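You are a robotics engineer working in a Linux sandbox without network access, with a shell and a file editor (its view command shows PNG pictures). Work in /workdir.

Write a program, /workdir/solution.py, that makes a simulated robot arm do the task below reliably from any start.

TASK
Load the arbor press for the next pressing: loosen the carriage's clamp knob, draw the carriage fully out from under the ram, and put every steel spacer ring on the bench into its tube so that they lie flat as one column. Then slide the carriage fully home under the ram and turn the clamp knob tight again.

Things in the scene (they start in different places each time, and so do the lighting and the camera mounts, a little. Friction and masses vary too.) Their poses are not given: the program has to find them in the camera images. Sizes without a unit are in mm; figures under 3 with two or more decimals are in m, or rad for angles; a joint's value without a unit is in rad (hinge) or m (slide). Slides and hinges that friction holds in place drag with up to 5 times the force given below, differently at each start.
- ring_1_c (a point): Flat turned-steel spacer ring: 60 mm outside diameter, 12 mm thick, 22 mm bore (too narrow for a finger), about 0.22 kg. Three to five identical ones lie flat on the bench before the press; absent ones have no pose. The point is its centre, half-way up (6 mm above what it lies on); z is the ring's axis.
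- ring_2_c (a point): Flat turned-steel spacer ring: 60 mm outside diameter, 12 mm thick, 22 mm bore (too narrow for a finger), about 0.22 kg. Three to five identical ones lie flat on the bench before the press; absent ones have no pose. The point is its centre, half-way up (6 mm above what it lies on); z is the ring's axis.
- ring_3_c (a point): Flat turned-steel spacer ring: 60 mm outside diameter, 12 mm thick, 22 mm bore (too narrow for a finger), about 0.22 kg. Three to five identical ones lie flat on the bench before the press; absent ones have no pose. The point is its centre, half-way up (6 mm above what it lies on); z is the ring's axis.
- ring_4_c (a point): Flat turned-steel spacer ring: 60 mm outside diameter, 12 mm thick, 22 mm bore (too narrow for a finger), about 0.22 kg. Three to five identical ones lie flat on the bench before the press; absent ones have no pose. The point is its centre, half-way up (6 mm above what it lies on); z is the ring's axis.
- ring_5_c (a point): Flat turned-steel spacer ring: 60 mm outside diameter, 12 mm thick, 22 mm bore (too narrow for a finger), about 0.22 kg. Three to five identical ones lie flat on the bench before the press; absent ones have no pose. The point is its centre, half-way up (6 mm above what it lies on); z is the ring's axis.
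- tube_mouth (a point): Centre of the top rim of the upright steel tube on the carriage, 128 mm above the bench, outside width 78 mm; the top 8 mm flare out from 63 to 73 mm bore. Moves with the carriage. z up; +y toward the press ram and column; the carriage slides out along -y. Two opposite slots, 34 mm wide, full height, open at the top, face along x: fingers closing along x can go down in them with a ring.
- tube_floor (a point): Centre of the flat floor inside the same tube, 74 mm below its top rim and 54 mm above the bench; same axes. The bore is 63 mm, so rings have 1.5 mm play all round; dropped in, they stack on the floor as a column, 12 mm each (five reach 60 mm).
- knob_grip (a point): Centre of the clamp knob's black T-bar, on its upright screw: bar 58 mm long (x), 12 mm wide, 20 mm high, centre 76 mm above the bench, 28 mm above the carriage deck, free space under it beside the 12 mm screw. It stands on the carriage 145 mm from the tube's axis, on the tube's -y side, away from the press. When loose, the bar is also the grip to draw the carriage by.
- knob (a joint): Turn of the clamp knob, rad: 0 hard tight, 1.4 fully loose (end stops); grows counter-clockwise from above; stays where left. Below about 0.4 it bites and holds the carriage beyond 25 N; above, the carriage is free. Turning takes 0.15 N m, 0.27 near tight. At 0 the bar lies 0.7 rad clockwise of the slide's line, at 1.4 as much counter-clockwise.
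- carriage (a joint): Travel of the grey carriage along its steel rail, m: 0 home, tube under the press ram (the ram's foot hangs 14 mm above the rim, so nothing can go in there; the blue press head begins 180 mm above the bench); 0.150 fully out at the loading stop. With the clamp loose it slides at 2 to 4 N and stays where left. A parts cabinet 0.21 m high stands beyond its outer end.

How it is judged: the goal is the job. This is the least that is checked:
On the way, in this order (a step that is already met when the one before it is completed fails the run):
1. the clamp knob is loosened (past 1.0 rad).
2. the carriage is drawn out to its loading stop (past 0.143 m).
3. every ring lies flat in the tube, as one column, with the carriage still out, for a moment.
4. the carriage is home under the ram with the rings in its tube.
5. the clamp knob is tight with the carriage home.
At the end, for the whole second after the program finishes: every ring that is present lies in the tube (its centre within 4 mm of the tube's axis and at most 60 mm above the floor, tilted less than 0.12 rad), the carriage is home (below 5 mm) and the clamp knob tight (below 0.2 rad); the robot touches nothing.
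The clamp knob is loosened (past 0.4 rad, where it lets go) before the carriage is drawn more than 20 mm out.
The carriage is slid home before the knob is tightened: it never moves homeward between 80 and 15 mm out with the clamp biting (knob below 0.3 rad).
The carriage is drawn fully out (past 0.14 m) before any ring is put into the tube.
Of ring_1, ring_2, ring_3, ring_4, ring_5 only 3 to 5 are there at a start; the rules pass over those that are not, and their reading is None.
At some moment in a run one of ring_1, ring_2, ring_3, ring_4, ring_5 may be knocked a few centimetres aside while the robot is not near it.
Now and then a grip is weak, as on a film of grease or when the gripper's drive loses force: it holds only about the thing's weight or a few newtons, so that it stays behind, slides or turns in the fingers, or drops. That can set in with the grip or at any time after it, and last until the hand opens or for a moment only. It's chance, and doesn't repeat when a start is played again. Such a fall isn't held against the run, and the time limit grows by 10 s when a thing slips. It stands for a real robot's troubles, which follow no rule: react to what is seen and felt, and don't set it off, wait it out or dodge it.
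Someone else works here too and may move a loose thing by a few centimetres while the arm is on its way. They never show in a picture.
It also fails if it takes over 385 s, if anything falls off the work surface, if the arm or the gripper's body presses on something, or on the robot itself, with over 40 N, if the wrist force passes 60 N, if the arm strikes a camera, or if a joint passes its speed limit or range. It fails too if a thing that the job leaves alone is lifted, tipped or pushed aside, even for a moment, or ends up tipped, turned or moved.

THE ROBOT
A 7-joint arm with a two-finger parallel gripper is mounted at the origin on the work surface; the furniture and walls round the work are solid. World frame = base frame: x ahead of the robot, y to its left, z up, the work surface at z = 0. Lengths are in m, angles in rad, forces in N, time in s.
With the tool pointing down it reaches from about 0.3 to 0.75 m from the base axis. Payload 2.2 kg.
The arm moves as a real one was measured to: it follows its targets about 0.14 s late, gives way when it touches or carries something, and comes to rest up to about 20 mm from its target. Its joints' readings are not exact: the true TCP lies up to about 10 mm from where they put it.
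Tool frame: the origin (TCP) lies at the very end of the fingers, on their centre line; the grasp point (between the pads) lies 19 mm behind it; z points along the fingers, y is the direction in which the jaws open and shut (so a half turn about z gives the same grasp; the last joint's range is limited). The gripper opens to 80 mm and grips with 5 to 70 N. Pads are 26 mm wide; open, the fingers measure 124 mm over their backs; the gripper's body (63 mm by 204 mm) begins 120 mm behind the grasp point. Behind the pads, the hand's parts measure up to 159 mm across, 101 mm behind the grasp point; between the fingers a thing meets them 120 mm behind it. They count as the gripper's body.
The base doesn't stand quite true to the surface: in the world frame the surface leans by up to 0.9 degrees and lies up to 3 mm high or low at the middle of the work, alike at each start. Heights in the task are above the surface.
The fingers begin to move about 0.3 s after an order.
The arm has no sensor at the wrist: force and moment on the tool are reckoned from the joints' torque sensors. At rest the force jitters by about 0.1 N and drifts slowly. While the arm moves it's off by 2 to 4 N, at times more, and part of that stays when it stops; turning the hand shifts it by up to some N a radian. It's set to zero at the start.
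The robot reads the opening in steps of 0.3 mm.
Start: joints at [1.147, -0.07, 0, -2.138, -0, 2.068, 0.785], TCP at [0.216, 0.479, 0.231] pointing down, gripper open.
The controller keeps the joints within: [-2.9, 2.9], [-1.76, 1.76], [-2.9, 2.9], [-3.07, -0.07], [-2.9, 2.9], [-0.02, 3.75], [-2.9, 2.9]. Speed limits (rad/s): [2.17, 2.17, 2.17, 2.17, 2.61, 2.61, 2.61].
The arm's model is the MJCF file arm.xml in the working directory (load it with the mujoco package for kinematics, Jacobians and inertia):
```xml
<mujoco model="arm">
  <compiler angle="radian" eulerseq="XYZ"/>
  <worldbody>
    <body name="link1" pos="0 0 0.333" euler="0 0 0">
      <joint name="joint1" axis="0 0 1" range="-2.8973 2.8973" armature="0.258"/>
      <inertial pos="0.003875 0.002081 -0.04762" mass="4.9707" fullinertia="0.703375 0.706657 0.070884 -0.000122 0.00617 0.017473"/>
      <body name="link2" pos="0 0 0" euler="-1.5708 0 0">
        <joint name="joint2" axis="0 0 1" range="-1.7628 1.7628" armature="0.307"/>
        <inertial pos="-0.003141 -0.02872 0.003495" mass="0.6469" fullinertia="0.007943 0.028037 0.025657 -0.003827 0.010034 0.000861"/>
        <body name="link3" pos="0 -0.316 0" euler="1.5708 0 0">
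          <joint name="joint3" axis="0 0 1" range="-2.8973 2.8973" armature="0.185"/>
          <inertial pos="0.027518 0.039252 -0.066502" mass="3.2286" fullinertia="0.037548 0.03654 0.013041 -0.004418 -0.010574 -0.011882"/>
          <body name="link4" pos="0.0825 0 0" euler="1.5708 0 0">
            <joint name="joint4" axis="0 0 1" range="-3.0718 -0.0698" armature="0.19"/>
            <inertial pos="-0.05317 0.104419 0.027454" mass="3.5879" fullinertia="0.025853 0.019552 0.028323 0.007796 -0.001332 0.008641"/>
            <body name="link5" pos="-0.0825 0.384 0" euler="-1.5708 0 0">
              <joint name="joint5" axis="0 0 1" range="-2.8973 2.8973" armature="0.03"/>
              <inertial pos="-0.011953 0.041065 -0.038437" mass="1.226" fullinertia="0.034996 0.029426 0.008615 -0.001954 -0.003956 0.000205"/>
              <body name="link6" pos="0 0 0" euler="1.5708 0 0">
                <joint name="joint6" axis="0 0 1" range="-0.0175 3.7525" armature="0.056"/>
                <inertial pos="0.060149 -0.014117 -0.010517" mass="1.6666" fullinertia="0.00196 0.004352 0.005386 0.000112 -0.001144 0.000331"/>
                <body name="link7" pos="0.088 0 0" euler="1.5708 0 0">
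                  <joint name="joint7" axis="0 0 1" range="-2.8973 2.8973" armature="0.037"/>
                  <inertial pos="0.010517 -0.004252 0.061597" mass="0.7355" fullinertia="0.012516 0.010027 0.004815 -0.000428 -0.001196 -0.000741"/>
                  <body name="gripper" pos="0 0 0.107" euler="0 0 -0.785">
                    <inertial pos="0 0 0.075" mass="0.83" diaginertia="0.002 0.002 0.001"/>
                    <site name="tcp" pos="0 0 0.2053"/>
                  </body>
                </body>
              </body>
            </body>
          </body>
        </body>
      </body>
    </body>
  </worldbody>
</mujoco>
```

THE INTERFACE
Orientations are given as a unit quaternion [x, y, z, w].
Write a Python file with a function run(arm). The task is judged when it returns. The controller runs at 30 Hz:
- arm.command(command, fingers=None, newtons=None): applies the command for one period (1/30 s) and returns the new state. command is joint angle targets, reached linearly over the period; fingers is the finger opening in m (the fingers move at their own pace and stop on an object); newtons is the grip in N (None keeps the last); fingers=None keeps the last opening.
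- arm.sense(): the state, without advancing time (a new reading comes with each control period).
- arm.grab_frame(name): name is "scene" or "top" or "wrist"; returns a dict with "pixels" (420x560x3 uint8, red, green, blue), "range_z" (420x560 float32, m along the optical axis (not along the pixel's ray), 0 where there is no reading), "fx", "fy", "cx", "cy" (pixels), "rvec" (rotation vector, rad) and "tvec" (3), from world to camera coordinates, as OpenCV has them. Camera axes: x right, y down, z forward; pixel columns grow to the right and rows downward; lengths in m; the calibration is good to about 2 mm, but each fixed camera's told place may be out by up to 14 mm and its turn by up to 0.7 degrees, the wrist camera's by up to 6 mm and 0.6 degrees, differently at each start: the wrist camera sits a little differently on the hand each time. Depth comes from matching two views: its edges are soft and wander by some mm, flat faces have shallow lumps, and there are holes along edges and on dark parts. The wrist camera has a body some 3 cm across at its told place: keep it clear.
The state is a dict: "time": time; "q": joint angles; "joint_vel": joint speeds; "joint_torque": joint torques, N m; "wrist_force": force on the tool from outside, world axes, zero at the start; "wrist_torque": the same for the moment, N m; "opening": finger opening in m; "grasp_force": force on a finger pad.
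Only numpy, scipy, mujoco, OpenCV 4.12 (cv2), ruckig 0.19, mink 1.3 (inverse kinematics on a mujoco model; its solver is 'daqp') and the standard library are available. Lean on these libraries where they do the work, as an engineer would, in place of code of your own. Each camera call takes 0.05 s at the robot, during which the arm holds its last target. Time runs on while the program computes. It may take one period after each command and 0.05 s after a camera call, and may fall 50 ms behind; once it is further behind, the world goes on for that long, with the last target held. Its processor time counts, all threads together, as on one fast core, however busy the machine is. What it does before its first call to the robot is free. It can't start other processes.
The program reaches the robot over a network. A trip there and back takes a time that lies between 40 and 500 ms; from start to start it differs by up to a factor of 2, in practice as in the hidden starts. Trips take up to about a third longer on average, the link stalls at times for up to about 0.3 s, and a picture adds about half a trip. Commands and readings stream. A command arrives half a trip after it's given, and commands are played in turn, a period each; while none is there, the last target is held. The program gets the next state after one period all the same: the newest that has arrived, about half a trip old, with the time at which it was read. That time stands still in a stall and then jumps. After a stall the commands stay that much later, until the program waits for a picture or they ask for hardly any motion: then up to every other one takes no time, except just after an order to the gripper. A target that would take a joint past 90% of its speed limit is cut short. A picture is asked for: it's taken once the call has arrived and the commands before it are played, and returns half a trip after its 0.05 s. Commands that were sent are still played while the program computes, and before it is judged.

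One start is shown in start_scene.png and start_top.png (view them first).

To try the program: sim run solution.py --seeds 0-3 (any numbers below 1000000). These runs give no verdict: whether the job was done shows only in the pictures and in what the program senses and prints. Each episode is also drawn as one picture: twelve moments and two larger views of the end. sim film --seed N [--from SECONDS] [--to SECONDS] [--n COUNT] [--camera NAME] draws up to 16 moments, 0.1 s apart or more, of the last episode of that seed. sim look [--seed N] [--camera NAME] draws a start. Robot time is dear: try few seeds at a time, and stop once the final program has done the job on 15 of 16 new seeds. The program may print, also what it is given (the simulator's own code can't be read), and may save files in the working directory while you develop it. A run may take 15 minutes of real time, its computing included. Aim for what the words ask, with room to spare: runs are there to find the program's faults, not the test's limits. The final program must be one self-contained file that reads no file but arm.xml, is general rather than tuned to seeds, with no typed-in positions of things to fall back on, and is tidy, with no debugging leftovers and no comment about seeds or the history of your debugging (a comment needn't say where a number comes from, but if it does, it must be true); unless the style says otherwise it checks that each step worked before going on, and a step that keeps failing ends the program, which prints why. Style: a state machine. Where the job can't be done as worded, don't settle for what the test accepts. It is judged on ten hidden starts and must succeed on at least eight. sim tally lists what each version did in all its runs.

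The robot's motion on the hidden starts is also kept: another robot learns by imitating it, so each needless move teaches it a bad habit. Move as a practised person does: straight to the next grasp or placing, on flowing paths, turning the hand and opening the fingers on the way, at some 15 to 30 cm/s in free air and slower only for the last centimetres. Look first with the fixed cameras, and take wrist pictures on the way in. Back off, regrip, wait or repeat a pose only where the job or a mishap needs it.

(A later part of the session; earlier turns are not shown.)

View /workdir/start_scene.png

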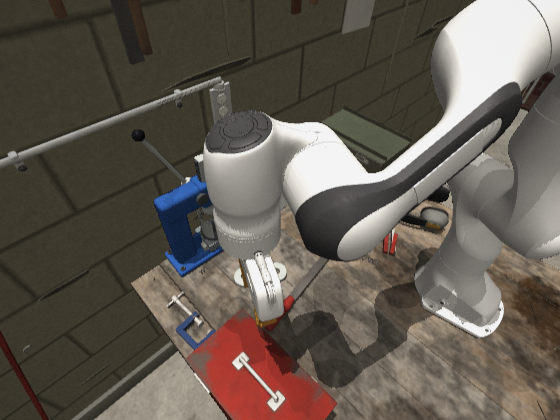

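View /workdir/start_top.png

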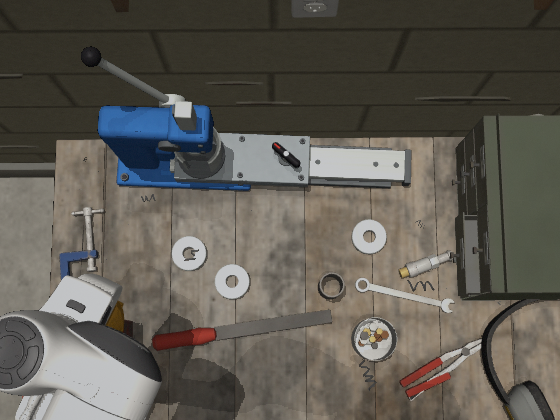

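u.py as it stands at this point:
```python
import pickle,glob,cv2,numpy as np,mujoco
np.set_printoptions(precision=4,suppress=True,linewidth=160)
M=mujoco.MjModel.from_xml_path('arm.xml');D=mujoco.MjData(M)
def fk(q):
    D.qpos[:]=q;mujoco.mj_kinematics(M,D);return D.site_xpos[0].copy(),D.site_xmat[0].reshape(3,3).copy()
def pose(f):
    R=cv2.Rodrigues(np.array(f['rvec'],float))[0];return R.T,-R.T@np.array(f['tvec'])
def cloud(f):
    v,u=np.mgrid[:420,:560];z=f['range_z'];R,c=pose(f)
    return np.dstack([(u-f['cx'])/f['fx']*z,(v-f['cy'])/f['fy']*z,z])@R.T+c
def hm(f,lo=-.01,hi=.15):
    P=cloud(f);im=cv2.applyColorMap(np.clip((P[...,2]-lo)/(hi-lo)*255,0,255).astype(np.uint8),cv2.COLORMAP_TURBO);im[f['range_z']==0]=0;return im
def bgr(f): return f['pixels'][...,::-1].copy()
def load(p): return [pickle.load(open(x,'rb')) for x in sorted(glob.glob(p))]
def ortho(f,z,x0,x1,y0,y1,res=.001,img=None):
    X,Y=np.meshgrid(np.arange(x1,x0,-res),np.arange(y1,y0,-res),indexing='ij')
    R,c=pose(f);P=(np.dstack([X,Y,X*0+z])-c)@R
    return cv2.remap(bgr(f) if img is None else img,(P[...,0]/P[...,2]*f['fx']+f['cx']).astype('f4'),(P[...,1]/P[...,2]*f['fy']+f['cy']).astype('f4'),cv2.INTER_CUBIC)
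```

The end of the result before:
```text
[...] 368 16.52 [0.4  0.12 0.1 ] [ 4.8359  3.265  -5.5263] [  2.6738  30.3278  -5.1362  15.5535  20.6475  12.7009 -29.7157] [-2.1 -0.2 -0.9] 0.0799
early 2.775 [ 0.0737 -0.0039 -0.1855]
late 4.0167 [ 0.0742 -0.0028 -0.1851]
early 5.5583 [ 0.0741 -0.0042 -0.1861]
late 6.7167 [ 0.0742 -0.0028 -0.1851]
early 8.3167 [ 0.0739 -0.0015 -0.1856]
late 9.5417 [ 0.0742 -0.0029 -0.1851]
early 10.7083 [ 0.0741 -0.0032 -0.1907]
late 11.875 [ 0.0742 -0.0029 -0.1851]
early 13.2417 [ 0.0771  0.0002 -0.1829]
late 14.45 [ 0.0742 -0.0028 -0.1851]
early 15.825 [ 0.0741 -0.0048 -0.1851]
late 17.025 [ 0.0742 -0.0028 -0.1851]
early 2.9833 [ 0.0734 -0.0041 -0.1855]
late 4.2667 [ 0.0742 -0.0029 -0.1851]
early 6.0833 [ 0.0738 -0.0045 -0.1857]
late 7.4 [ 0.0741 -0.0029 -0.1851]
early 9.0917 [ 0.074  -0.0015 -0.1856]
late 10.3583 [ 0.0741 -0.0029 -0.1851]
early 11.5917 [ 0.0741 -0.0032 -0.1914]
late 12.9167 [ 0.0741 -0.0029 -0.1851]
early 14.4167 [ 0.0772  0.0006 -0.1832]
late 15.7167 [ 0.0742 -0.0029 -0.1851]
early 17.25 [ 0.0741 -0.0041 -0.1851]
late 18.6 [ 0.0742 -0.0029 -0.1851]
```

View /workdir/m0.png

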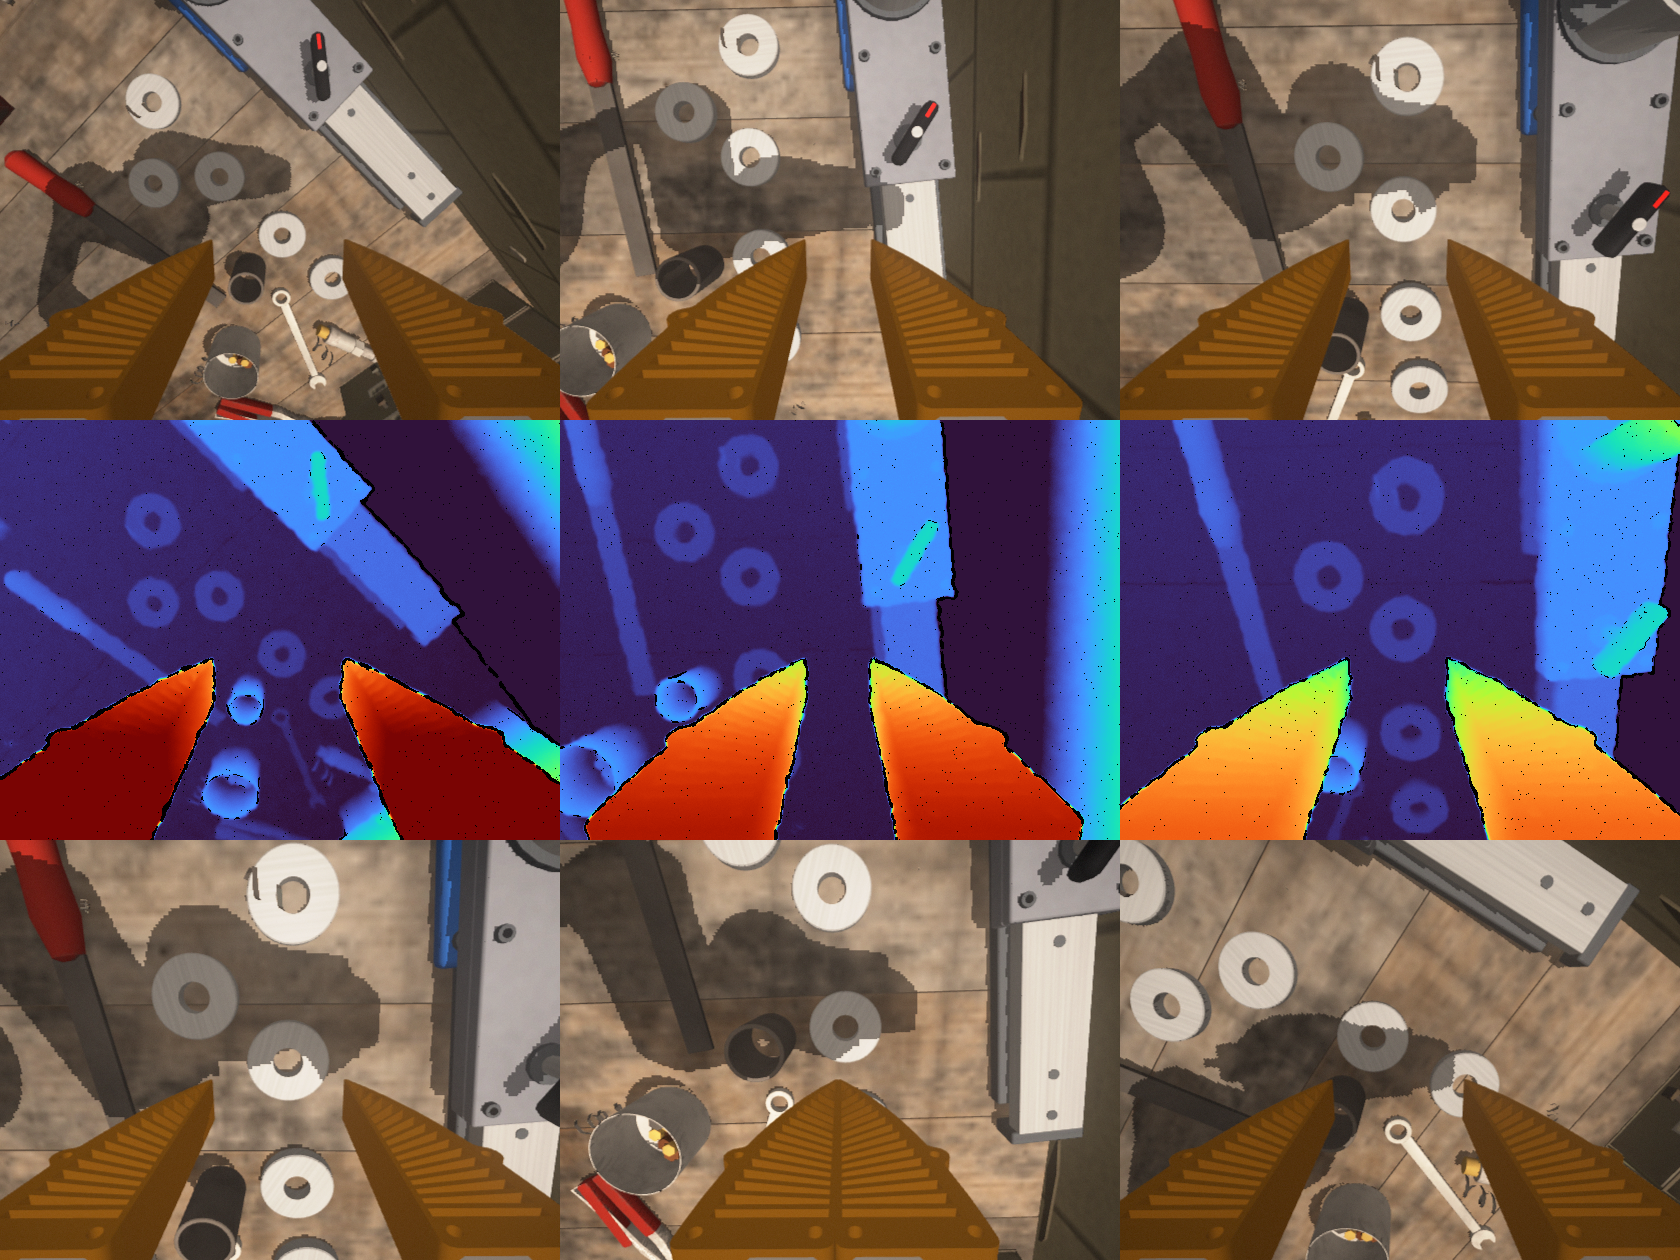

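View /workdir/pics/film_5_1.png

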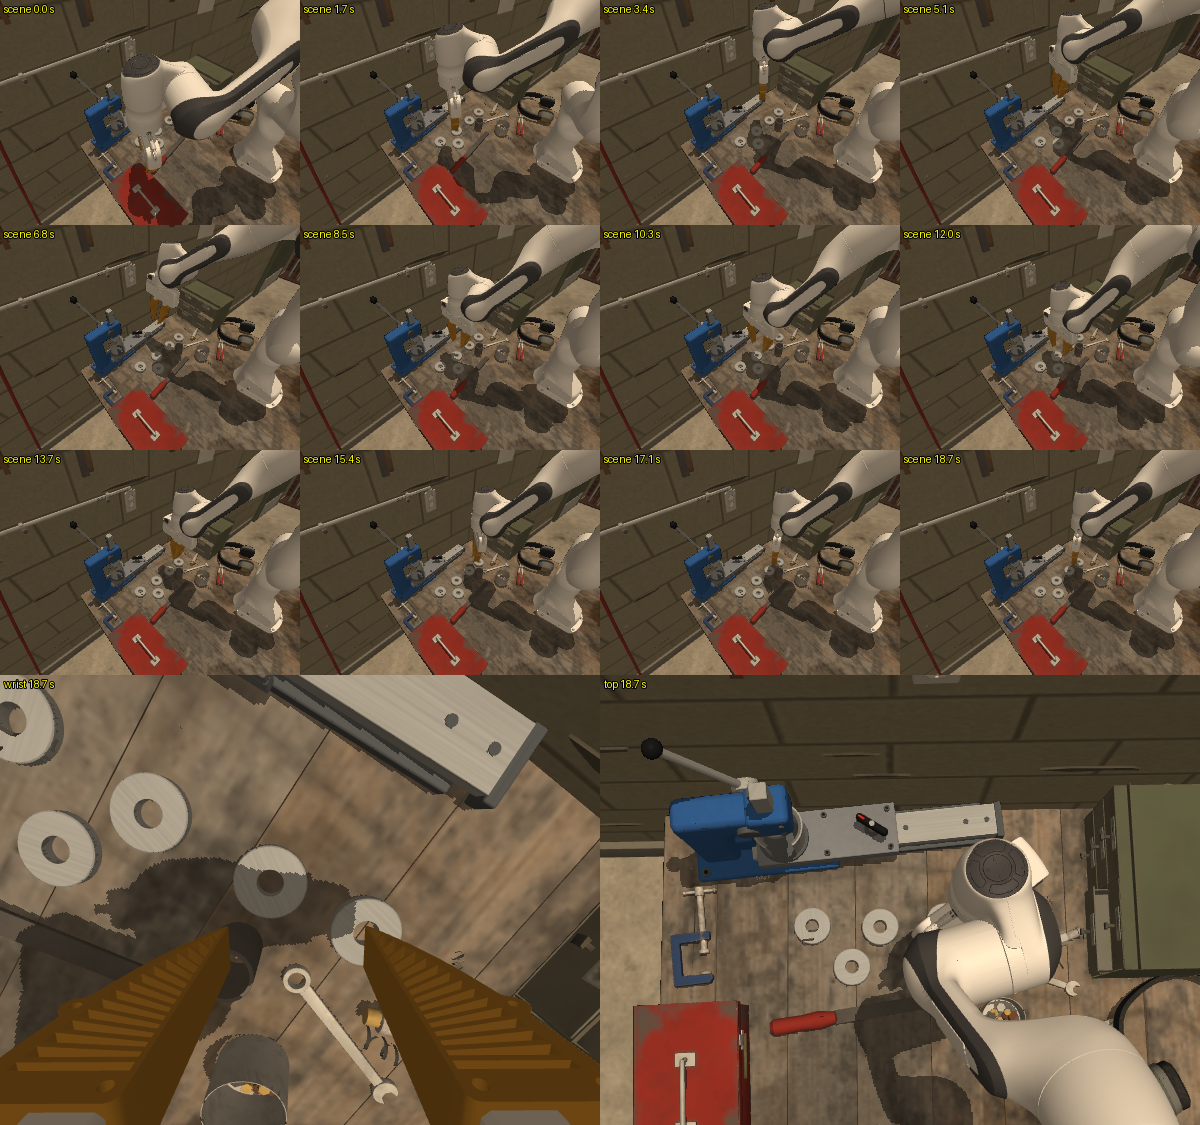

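```bash
cd /workdir; cat > fit.py <<'E'
from u import *
def jac(q):
    fk(q);mujoco.mj_comPos(M,D);J=np.zeros((6,7));mujoco.mj_jacSite(M,D,J[:3],J[3:],0);return J
def grav(q):
    D.qpos[:]=q;D.qvel[:]=0;mujoco.mj_forward(M,D);return D.qfrc_bias.copy()
for log,fr in load('data/p1_*'):
    Q=np.array([l[0] for l in log]);S=np.array([l[1]['q'] for l in log]);T=np.array([l[1]['time'] for l in log])
    for i in (88,150,208,256,312,368):
        print(i,(Q[i]-S[i])*1000,'dir',np.sign(np.round(Q[i]-Q[i-35],3)),log[i][1]['joint_torque']-grav(S[i]))
    for i in range(20,66,4):
        v=log[i][1]['joint_vel'];print(i,T[i],(Q[i]-S[i]),v)
for log,fr in load('data/p1_*'):
    W=[(f,s) for f,s,n in fr if n=='late']
    for f,s in W[:4]:
        p,R=fk(s['q']);P=(cloud(f)-p)@R
        px=f['pixels'].astype(int);m=(px[...,0]>1.25*px[...,1])&(px[...,1]>2.2*px[...,2])&(f['range_z']>0)&(f['range_z']<.23)
        m=cv2.erode(m.astype('u1'),np.ones((5,5)))>0
        X=P[m]*1000;print('open',s['opening'])
        for z in (-2,-6,-10,-20,-40,-60,-80):
            o=[]
            for sg in(-1,1):
                Y=X[(abs(X[:,2]-z)<2)&(X[:,1]*sg>0)]
                if len(Y): o+=[np.percentile(Y[:,0],[2,98]).round(1),np.percentile(Y[:,1],[2,98]).round(1)]
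            print(z,*o)
        Pw=cloud(f);b=Pw[(abs(Pw[...,2])<.008)&(f['range_z']>0)&(Pw[...,0]<.56)]
        print('plane',np.linalg.lstsq(np.c_[b[:,0]-.4,b[:,1]-.25,b[:,0]*0+1],b[:,2],rcond=None)[0])
E
python fit.py
python -c "
from u import *
L=load('data/p1_*')
cv2.imwrite('m.png',np.vstack([np.hstack([cv2.resize(bgr(f)[200:360,170:390],None,fx=4,fy=4,interpolation=cv2.INTER_CUBIC) for f in (fr[2][0],fr[6][0])]) for l,fr in L]))"
```

View /workdir/m.png

```text
88 [ -9.3898  13.9488   8.5213  19.3921  -0.0055   2.8248 -12.4208] dir [-1.  1.  0.  1.  0.  0. -1.] [-1.7166 -0.3965 -0.932   2.2441 -0.158   0.7895 -0.1895]
150 [ -7.2422   7.7919   8.4752  14.7764  25.9544  -1.5116 -21.4387] dir [-1.  1.  0.  1.  1. -1. -1.] [-0.8906 -0.1433 -0.1632  0.9622  1.0335  0.1939 -0.3794]
208 [  4.9437 -34.4526  -3.1092 -26.2144 -27.643   11.8962  31.3485] dir [ 1. -1.  0. -1. -1.  1.  1.] [-0.2076 -2.1131 -0.5419 -1.6744 -1.2049  0.0083  0.2646]
256 [  4.9516  -3.0245  -3.0928  -0.6442 -27.633    9.6599  31.3429] dir [ 0.  1.  0. -1.  0.  1.  0.] [-0.081  -0.204  -0.4404 -0.9628 -1.1551  0.0348  0.1952]
312 [ -2.6616 -30.3068   5.1416 -15.6398 -20.6381 -12.7287  -0.6412] dir [-1. -1.  0. -1.  0. -1. -1.] [-0.2547 -1.4995  0.1407 -1.4797 -1.1787 -0.7243 -0.4789]
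368 [ -2.6738 -30.3278   5.1362 -15.5535 -20.6475 -12.7009  29.7157] dir [0. 0. 0. 0. 0. 0. 1.] [-0.5632 -2.3421 -0.1728  0.7879 -0.6867  0.0607  0.4249]
20 0.9083 [-0.1168 -0.0735  0.0001 -0.0855  0.      0.0153 -0.0715] [-0.0885 -0.0012  0.0002 -0.0276 -0.0021  0.0007  0.0024]
24 1.075 [-0.1567 -0.1013  0.0005 -0.1107  0.      0.0205 -0.1033] [-0.229  -0.0178 -0.0101 -0.0788  0.0036  0.0017 -0.1209]
28 1.2083 [-0.196  -0.1171  0.0019 -0.1237 -0.      0.0251 -0.1291] [-0.3467 -0.1098 -0.0129 -0.1594 -0.0007 -0.0012 -0.2131]
32 1.3 [-0.2453 -0.1201  0.0032 -0.1271 -0.      0.0291 -0.1607] [-0.4312 -0.1686 -0.0167 -0.2033  0.0027 -0.0029 -0.2693]
36 1.4667 [-0.2496 -0.0923  0.0057 -0.0987 -0.      0.032  -0.1636] [-0.5504 -0.216  -0.0159 -0.2346  0.0021  0.0223 -0.352 ]
40 1.6167 [-0.2421 -0.0574  0.0074 -0.0634  0.      0.0308 -0.1584] [-0.6262 -0.1806 -0.0101 -0.2054  0.0003  0.038  -0.4079]
44 1.7417 [-0.2328 -0.0273  0.0082 -0.0321  0.      0.0281 -0.1518] [-0.6506 -0.1096 -0.0033 -0.1403  0.0016  0.0432 -0.4226]
48 1.8583 [-0.2141 -0.0039  0.0084 -0.0065 -0.      0.0246 -0.139 ] [-0.6361 -0.0372  0.0012 -0.066  -0.0021  0.0453 -0.4086]
52 1.9917 [-0.1737  0.011   0.0085  0.011   0.      0.0203 -0.1124] [-0.5812 -0.0026  0.0015 -0.0134 -0.0006  0.0304 -0.3692]
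56 2.15 [-0.1159  0.021   0.0085  0.0209  0.      0.0158 -0.0756] [-0.4639  0.0002 -0.0009 -0.0013  0.0007  0.032  -0.2907]
60 2.2583 [-0.0828  0.026   0.0085  0.0258 -0.      0.0124 -0.055 ] [-0.3654 -0.0037 -0.0022 -0.0006 -0.0022  0.0338 -0.2241]
64 2.3917 [-0.0452  0.0263  0.0085  0.027  -0.      0.0082 -0.0323] [-0.2411  0.0142 -0.0003 -0.0035  0.0001  0.0337 -0.142 ]
88 [ -9.1139  13.8595   8.0831  19.3768  -0.0179   2.8154 -12.5332] dir [-1.  1.  0.  1.  0.  0. -1.] [-0.1971 -0.0374  0.5642  1.6611 -0.1317  0.5463 -0.4062]
150 [ -6.9762   7.6806   8.0462  14.757   25.9515  -1.7491 -21.5351] dir [-1.  1.  0.  1.  1. -1. -1.] [-0.3283 -0.0239  0.3584  1.1516  1.1125  0.186  -0.3853]
208 [  5.5973 -34.3631  -3.6097 -26.1867 -27.6458  11.9639  31.4689] dir [ 1. -1.  0. -1. -1.  1.  1.] [ 0.4942 -2.9304  0.0978 -0.3766 -1.1145  0.4974  0.3539]
256 [  5.6017  -3.7988  -3.5906   0.5428 -27.6287   7.9897  31.4205] dir [ 0.  1.  0. -1.  0.  1.  0.] [ 0.2569 -0.7299 -0.1323  0.5739 -1.0555  0.4738  0.3099]
312 [ -2.671  -30.3283   5.147  -15.6625 -20.6332 -12.7246  -0.6324] dir [-1. -1.  0. -1.  0. -1. -1.] [-0.1577 -2.0084  0.2221 -0.6813 -0.9978 -0.4094 -0.2921]
368 [ -2.6721 -30.3063   5.1611 -15.5737 -20.6136 -12.7436  29.6985] dir [0. 0. 0. 0. 0. 0. 1.] [ 0.2006 -2.2823  0.5964  0.2341 -0.8381 -0.2139  0.3281]
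20 1.0 [-0.1175 -0.0735  0.     -0.0857  0.      0.0153 -0.0715] [-0.0841  0.0023 -0.0021 -0.028  -0.002   0.0008 -0.0021]
24 1.1417 [-0.1638 -0.1018  0.0003 -0.1131 -0.      0.0204 -0.1068] [-0.1987 -0.0073 -0.0027 -0.0649  0.0037 -0.0023 -0.0905]
28 1.275 [-0.2071 -0.1204  0.0015 -0.1287 -0.      0.0251 -0.1359] [-0.3172 -0.0862 -0.0095 -0.139  -0.0024 -0.0006 -0.1891]
32 1.4083 [-0.2417 -0.1187  0.0034 -0.1254 -0.      0.0291 -0.1584] [-0.4322 -0.1756 -0.0148 -0.2082 -0.0037  0.0033 -0.273 ]
36 1.4833 [-0.2934 -0.11    0.0045 -0.1181 -0.      0.0326 -0.1915] [-0.4815 -0.1969 -0.0161 -0.2246 -0.0006  0.0015 -0.3096]
40 1.6917 [-0.2625 -0.0628  0.0068 -0.0697 -0.      0.0319 -0.1718] [-0.603  -0.1873 -0.0062 -0.2153  0.0041  0.0328 -0.3844]
44 1.8167 [-0.2621 -0.0315  0.0078 -0.0375 -0.0001  0.0298 -0.1708] [-0.5635 -0.1256 -0.0019 -0.1525 -0.0008  0.0376 -0.362 ]
48 1.9583 [-0.2362 -0.0043  0.0079 -0.0077 -0.      0.0256 -0.1538] [-0.6106 -0.0445 -0.0031 -0.0755 -0.0018  0.0424 -0.3923]
52 2.05 [-0.2209  0.0114  0.008   0.0101 -0.      0.0227 -0.1432] [-0.6143  0.0046 -0.0008 -0.0233  0.0022  0.0417 -0.3988]
56 2.2 [-0.1582  0.0213  0.0081  0.0212  0.      0.0183 -0.1025] [-0.5447  0.0041  0.0007  0.0005 -0.0011  0.0362 -0.3451]
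60 2.3333 [-0.1051  0.0263  0.0081  0.0262 -0.      0.0141 -0.069 ] [-0.4217 -0.0017 -0.0022 -0.0026  0.0002  0.0303 -0.2621]
64 2.475 [-0.0576  0.0272  0.0081  0.0274  0.      0.0097 -0.04  ] [-0.2826  0.0078 -0.     -0.0008  0.0017  0.0324 -0.1741]
open 0.079872
-2
-6
-10 [-4.9 11.1] [-49.5 -44.1] [ 9. 10.] [38.7 39.8]
-20 [-8.9 11.3] [-55. -44.] [ 7.1 10.5] [39.8 44.1]
-40 [-8.6 11.4] [-62.5 -43.9] [-9.  11.9] [35.3 52.7]
-60 [-9.2 11.8] [-69.9 -43.9] [-7.7 12.2] [34.7 59.7]
-80 [-8.6 11.9] [-76.1 -43.9] [-8.6 12.5] [34.8 69.8]
plane [-0.0026  0.0138  0.0059]
open 0.039936
-2
-6
-10 [ 9.4 11.6] [-29.8 -26.3] [10.8 10.8] [16.3 16.5]
-20 [ 1.7 11.9] [-33.3 -24.3] [-4.1 11.3] [15.2 20.8]
-40 [-4.1 11.8] [-42.5 -24.1] [ 0.4 11.5] [14.7 32.7]
-60 [-5.8 11.8] [-50.1 -24.2] [-2.3 12.3] [14.6 41.3]
-80 [-5.8 12. ] [-58.4 -24.1] [-0.7 12.3] [15. 50.]
plane [-0.0009  0.0125  0.0058]
open 0.059904
-2
-6
-10 [ 2.8 11.5] [-39.6 -34.7] [9.8 9.8] [29.5 29.5]
-20 [-7.6 11.8] [-43.1 -34.3] [-7.6 11.1] [24.9 32.6]
-40 [-8.  11.6] [-52.2 -34.4] [-7.2 11.7] [24.6 43.4]
-60 [-8.2 11.8] [-59.7 -34. ] [-6.7 11.8] [24.6 50.3]
-80 [-10.1  12. ] [-66.8 -34.2] [-7.  12.3] [24.9 52.8]
plane [-0.0028  0.0127  0.006 ]
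open 0.079872
-2 [-5.5 -5.5] [-45.6 -45.6]
-6 [-5.7 10.6] [-45.5 -45. ]
-10 [-7.5 11.4] [-49.2 -44.1] [8.9 9.6] [39.8 40.7]
-20 [-8.8 11.5] [-54.1 -44.3] [-6.1 10.8] [35.3 43. ]
-40 [-10.5  11.4] [-62.8 -44.1] [-6.7 12. ] [34.9 53.5]
-60 [-9.8 11.9] [-69.4 -44.1] [-8.2 12.1] [34.8 59.8]
-80 [-9.3 12. ] [-76.5 -44.1] [-8.3 12.5] [34.8 66.2]
plane [-0.0027  0.0127  0.006 ]
open 0.079872
-2
-6 [-3.3  9.3] [-42.2 -39.8] [8.8 8.8] [41.5 41.5]
-10 [-9.  10.2] [-44.7 -39.4] [-8.8  8.8] [39.7 46. ]
-20 [-10.3   9.7] [-48.  -39.1] [-10.4   9.6] [39.3 48.8]
-40 [-8.6  9.8] [-57.8 -39.2] [-10.7   9.4] [39.7 58.7]
-60 [-10.6  10.4] [-64.7 -39. ] [-11.  10.] [39.4 65.4]
-80 [-10.   10.6] [-76.  -39.3] [-10.9  10. ] [39.2 74.8]
plane [0.0033 0.0118 0.0052]
open 0.039936
-2
-6 [6.9 8.5] [-23.5 -21.8] [7.2 8.9] [21.7 23.5]
-10 [7.  9.1] [-24.5 -20.7] [-7.6  9.1] [20.9 24.8]
-20 [-7.4  9.3] [-29.  -19.4] [-5.3  9.5] [19.5 28.5]
-40 [-6.4 10.5] [-37.3 -19.4] [-2.1  9.7] [19.8 38.6]
-60 [-5.5 10.1] [-46.1 -19.2] [-6.5 10.1] [19.3 46.3]
-80 [-6.9 10.5] [-56.5 -19.5] [-7.1 10.1] [19.4 56. ]
plane [0.0043 0.015  0.0045]
open 0.059904
-2
-6 [ 7.7 10. ] [-33.5 -30. ] [-8.4 -8.4] [31. 31.]
-10 [ 7.7 10.1] [-34.  -29.5] [-8.9 10.1] [30.2 34.7]
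-20 [-8.   9.5] [-38.8 -29.3] [-9.4 10.3] [29.6 39.7]
-40 [-6.4 10.4] [-47.5 -29.5] [-8.   9.8] [29.7 47.5]
-60 [-8.7 10.2] [-54.5 -29.4] [-9.6  9.8] [29.3 54.8]
-80 [-9.2 10.5] [-66.  -29.3] [-8.6 10.1] [29.2 65.8]
plane [0.0035 0.0165 0.005 ]
open 0.079872
-2
-6 [-8.6  9.8] [-42.9 -39.2] [3.3 9.6] [40.4 43.2]
-10 [-10.4   9.8] [-44.8 -39.1] [-10.3   9.5] [39.6 45.7]
-20 [-9.6  9.9] [-49.  -38.5] [-9.4  9.4] [39.2 49.2]
-40 [-10.1  10.1] [-57.7 -39.3] [-10.5   9.6] [39.5 58.3]
-60 [-11.1  10.3] [-65.4 -39.1] [-11.2  10.1] [39.2 65.6]
-80 [-9.3 10.6] [-74.9 -39. ] [-9.5 10. ] [39.3 75.7]
plane [0.0036 0.017  0.005 ]
```

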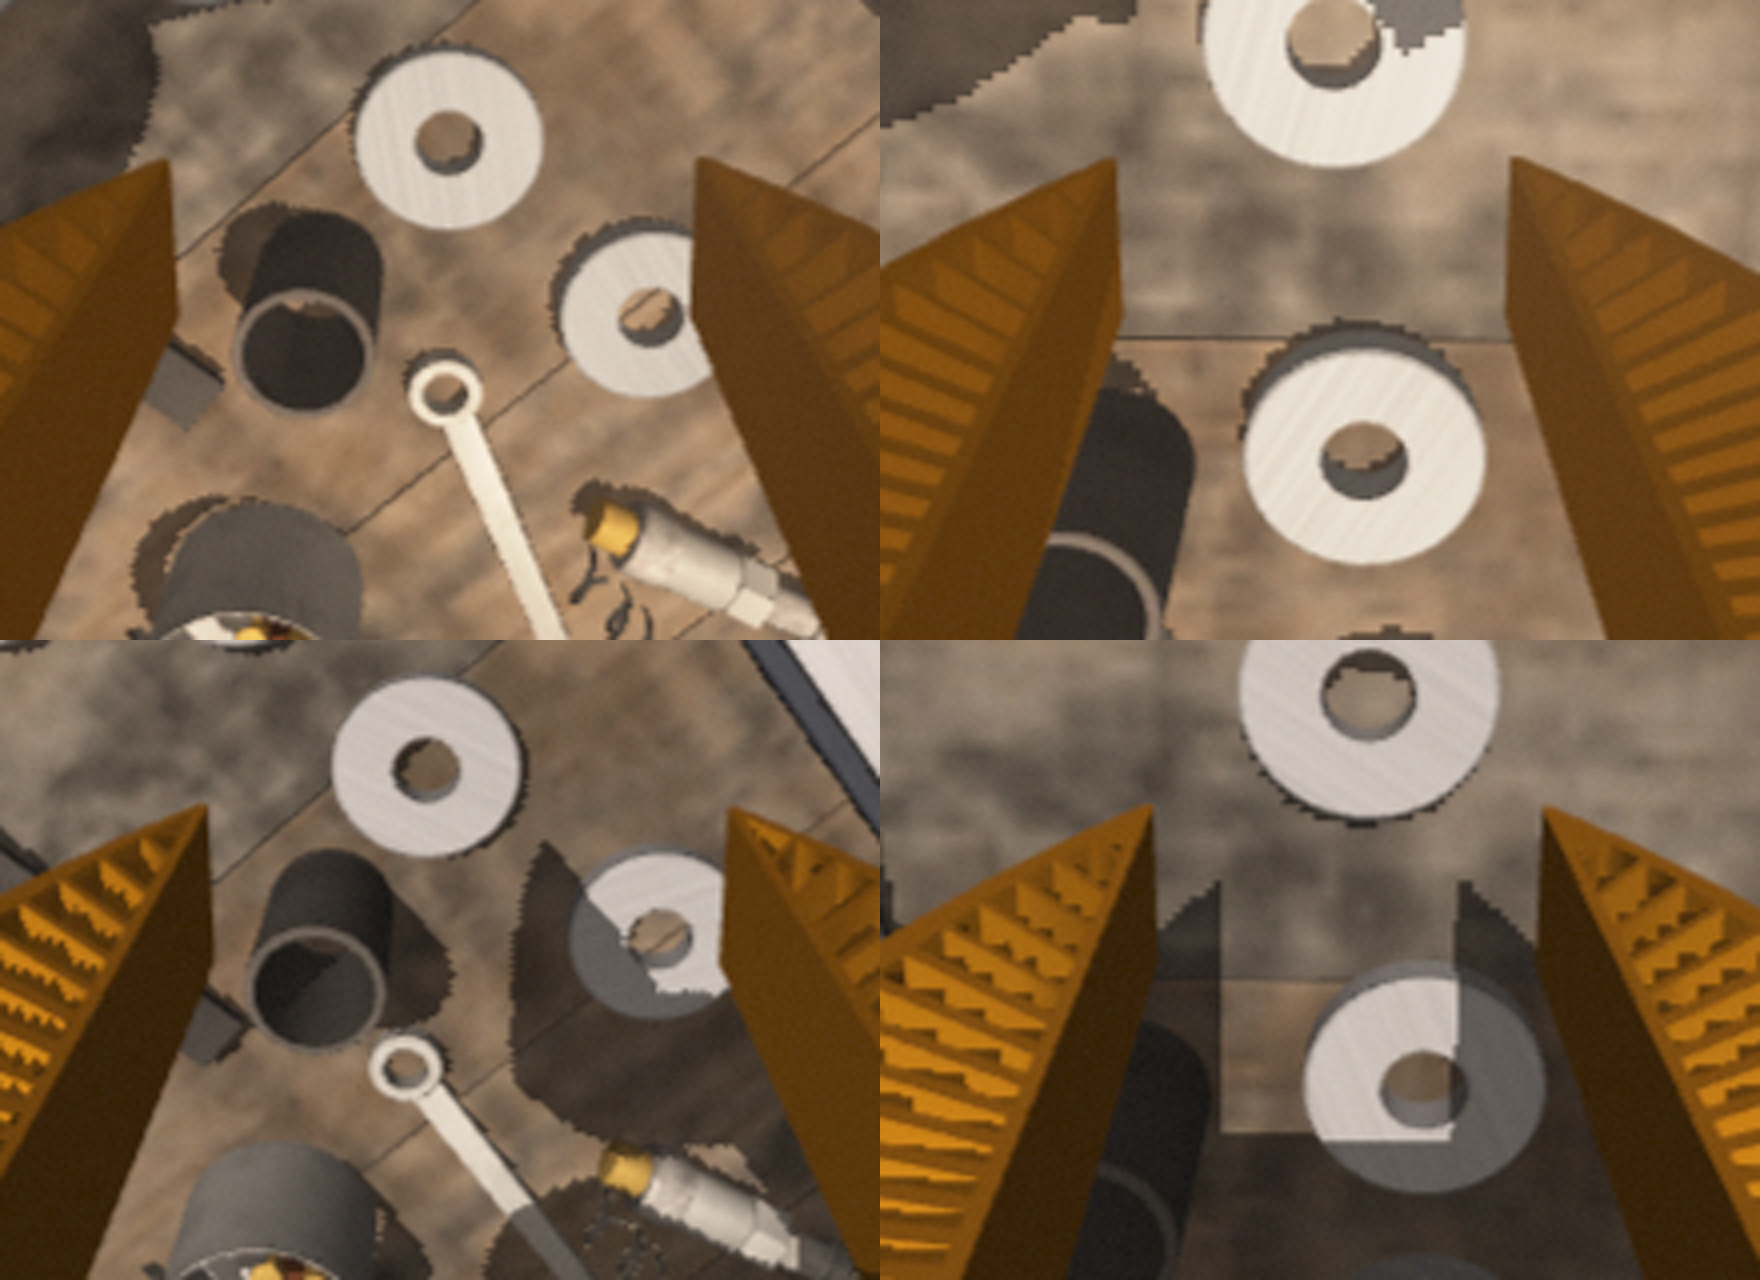

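```bash
cd /workdir; cat > fit2.py <<'E'
from u import *
from scipy.optimize import least_squares
def jac(q,off=0):
    p,R=fk(q);mujoco.mj_comPos(M,D);J=np.zeros((6,7));mujoco.mj_jac(M,D,J[:3],J[3:],p-R[:,2]*off,M.nbody-1);return J
Kq=np.diag([40,30,50,25,35,25,10.]);Kx=np.diag([750,750,750,15,15,15.])
log,fr=load('data/p1_*')[0]
Q=np.array([l[0] for l in log]);S=np.array([l[1]['q'] for l in log]);T=np.array([l[1]['time'] for l in log])
for kx in (0,400,750):
  print(kx);Kx=np.diag([kx,kx,kx,15,15,15.])*(kx>0)
  for i in (88,150,208,256,312,368):
    J=jac(S[i],.2053);print(i,(Kq+J.T@Kx@J)@(Q[i]-S[i]),np.sign(np.round(S[i]-S[i-28],3)))
import sys
# plot
H=160;im=np.full((7*H,1500,3),255,'u1')
for j in range(7):
    lo,hi=min(Q[:,j].min(),S[:,j].min()),max(Q[:,j].max(),S[:,j].max())
    for A,c in((Q,(0,0,255)),(S,(255,0,0))):
        cv2.polylines(im,[np.c_[T*85,j*H+H-5-(A[:,j]-lo)/(hi-lo)*(H-10)].astype('i4')],0,c)
    cv2.putText(im,f'{hi-lo:.3f}',(5,j*H+80),0,.5,(0,0,0))
cv2.imwrite('m.png',im)
E
python fit2.py
```

View /workdir/m.png

```text
0
88 [-0.3756  0.4185  0.4261  0.4848 -0.0002  0.0706 -0.1242] [-1.  1.  0.  1.  0.  1. -1.]
150 [-0.2897  0.2338  0.4238  0.3694  0.9084 -0.0378 -0.2144] [-1.  1.  0.  1.  1.  1. -1.]
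208 [ 0.1977 -1.0336 -0.1555 -0.6554 -0.9675  0.2974  0.3135] [ 1. -1.  1. -1. -1.  1.  1.]
256 [ 0.1981 -0.0907 -0.1546 -0.0161 -0.9672  0.2415  0.3134] [ 0.  1.  0. -1.  0.  1.  0.]
312 [-0.1065 -0.9092  0.2571 -0.391  -0.7223 -0.3182 -0.0064] [-1. -1. -1. -1. -1. -1. -1.]
368 [-0.107  -0.9098  0.2568 -0.3888 -0.7227 -0.3175  0.2972] [0. 0. 0. 0. 0. 0. 1.]
400
88 [-0.2734  0.0552  0.5289  1.6188 -0.114   0.541  -0.2952] [-1.  1.  0.  1.  0.  1. -1.]
150 [ 0.0319 -0.3543  0.7434  1.4379  1.0843  0.2872 -0.3092] [-1.  1.  0.  1.  1.  1. -1.]
208 [ 0.1549 -2.5913 -0.1875 -0.1778 -1.0626  0.5293  0.4564] [ 1. -1.  1. -1. -1.  1.  1.]
256 [ 0.313  -0.6746 -0.0522  0.6116 -1.0253  0.5342  0.4142] [ 0.  1.  0. -1.  0.  1.  0.]
312 [ 0.3726 -1.8117  0.759  -0.3376 -1.0753 -0.3486 -0.2985] [-1. -1. -1. -1. -1. -1. -1.]
368 [-0.0846 -1.816   0.3075 -0.3274 -0.7181 -0.3428  0.4606] [0. 0. 0. 0. 0. 0. 1.]
750
88 [-0.3336 -0.1538  0.4679  2.5023 -0.1199  0.8439 -0.2952] [-1.  1.  0.  1.  0.  1. -1.]
150 [ 0.2384 -0.746   0.9499  2.252   1.0996  0.5049 -0.3092] [-1.  1.  0.  1.  1.  1. -1.]
208 [ 0.2423 -3.6972 -0.1005 -0.0163 -1.0606  0.4685  0.4564] [ 1. -1.  1. -1. -1.  1.  1.]
256 [ 0.5017 -1.0334  0.1378  1.0094 -1.0301  0.6326  0.4142] [ 0.  1.  0. -1.  0.  1.  0.]
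312 [ 0.5362 -2.5764  0.9194 -0.3165 -1.0763 -0.4003 -0.2985] [-1. -1. -1. -1. -1. -1. -1.]
368 [ 0.0778 -2.5876  0.4667 -0.296  -0.7192 -0.3919  0.4606] [0. 0. 0. 0. 0. 0. 1.]
```

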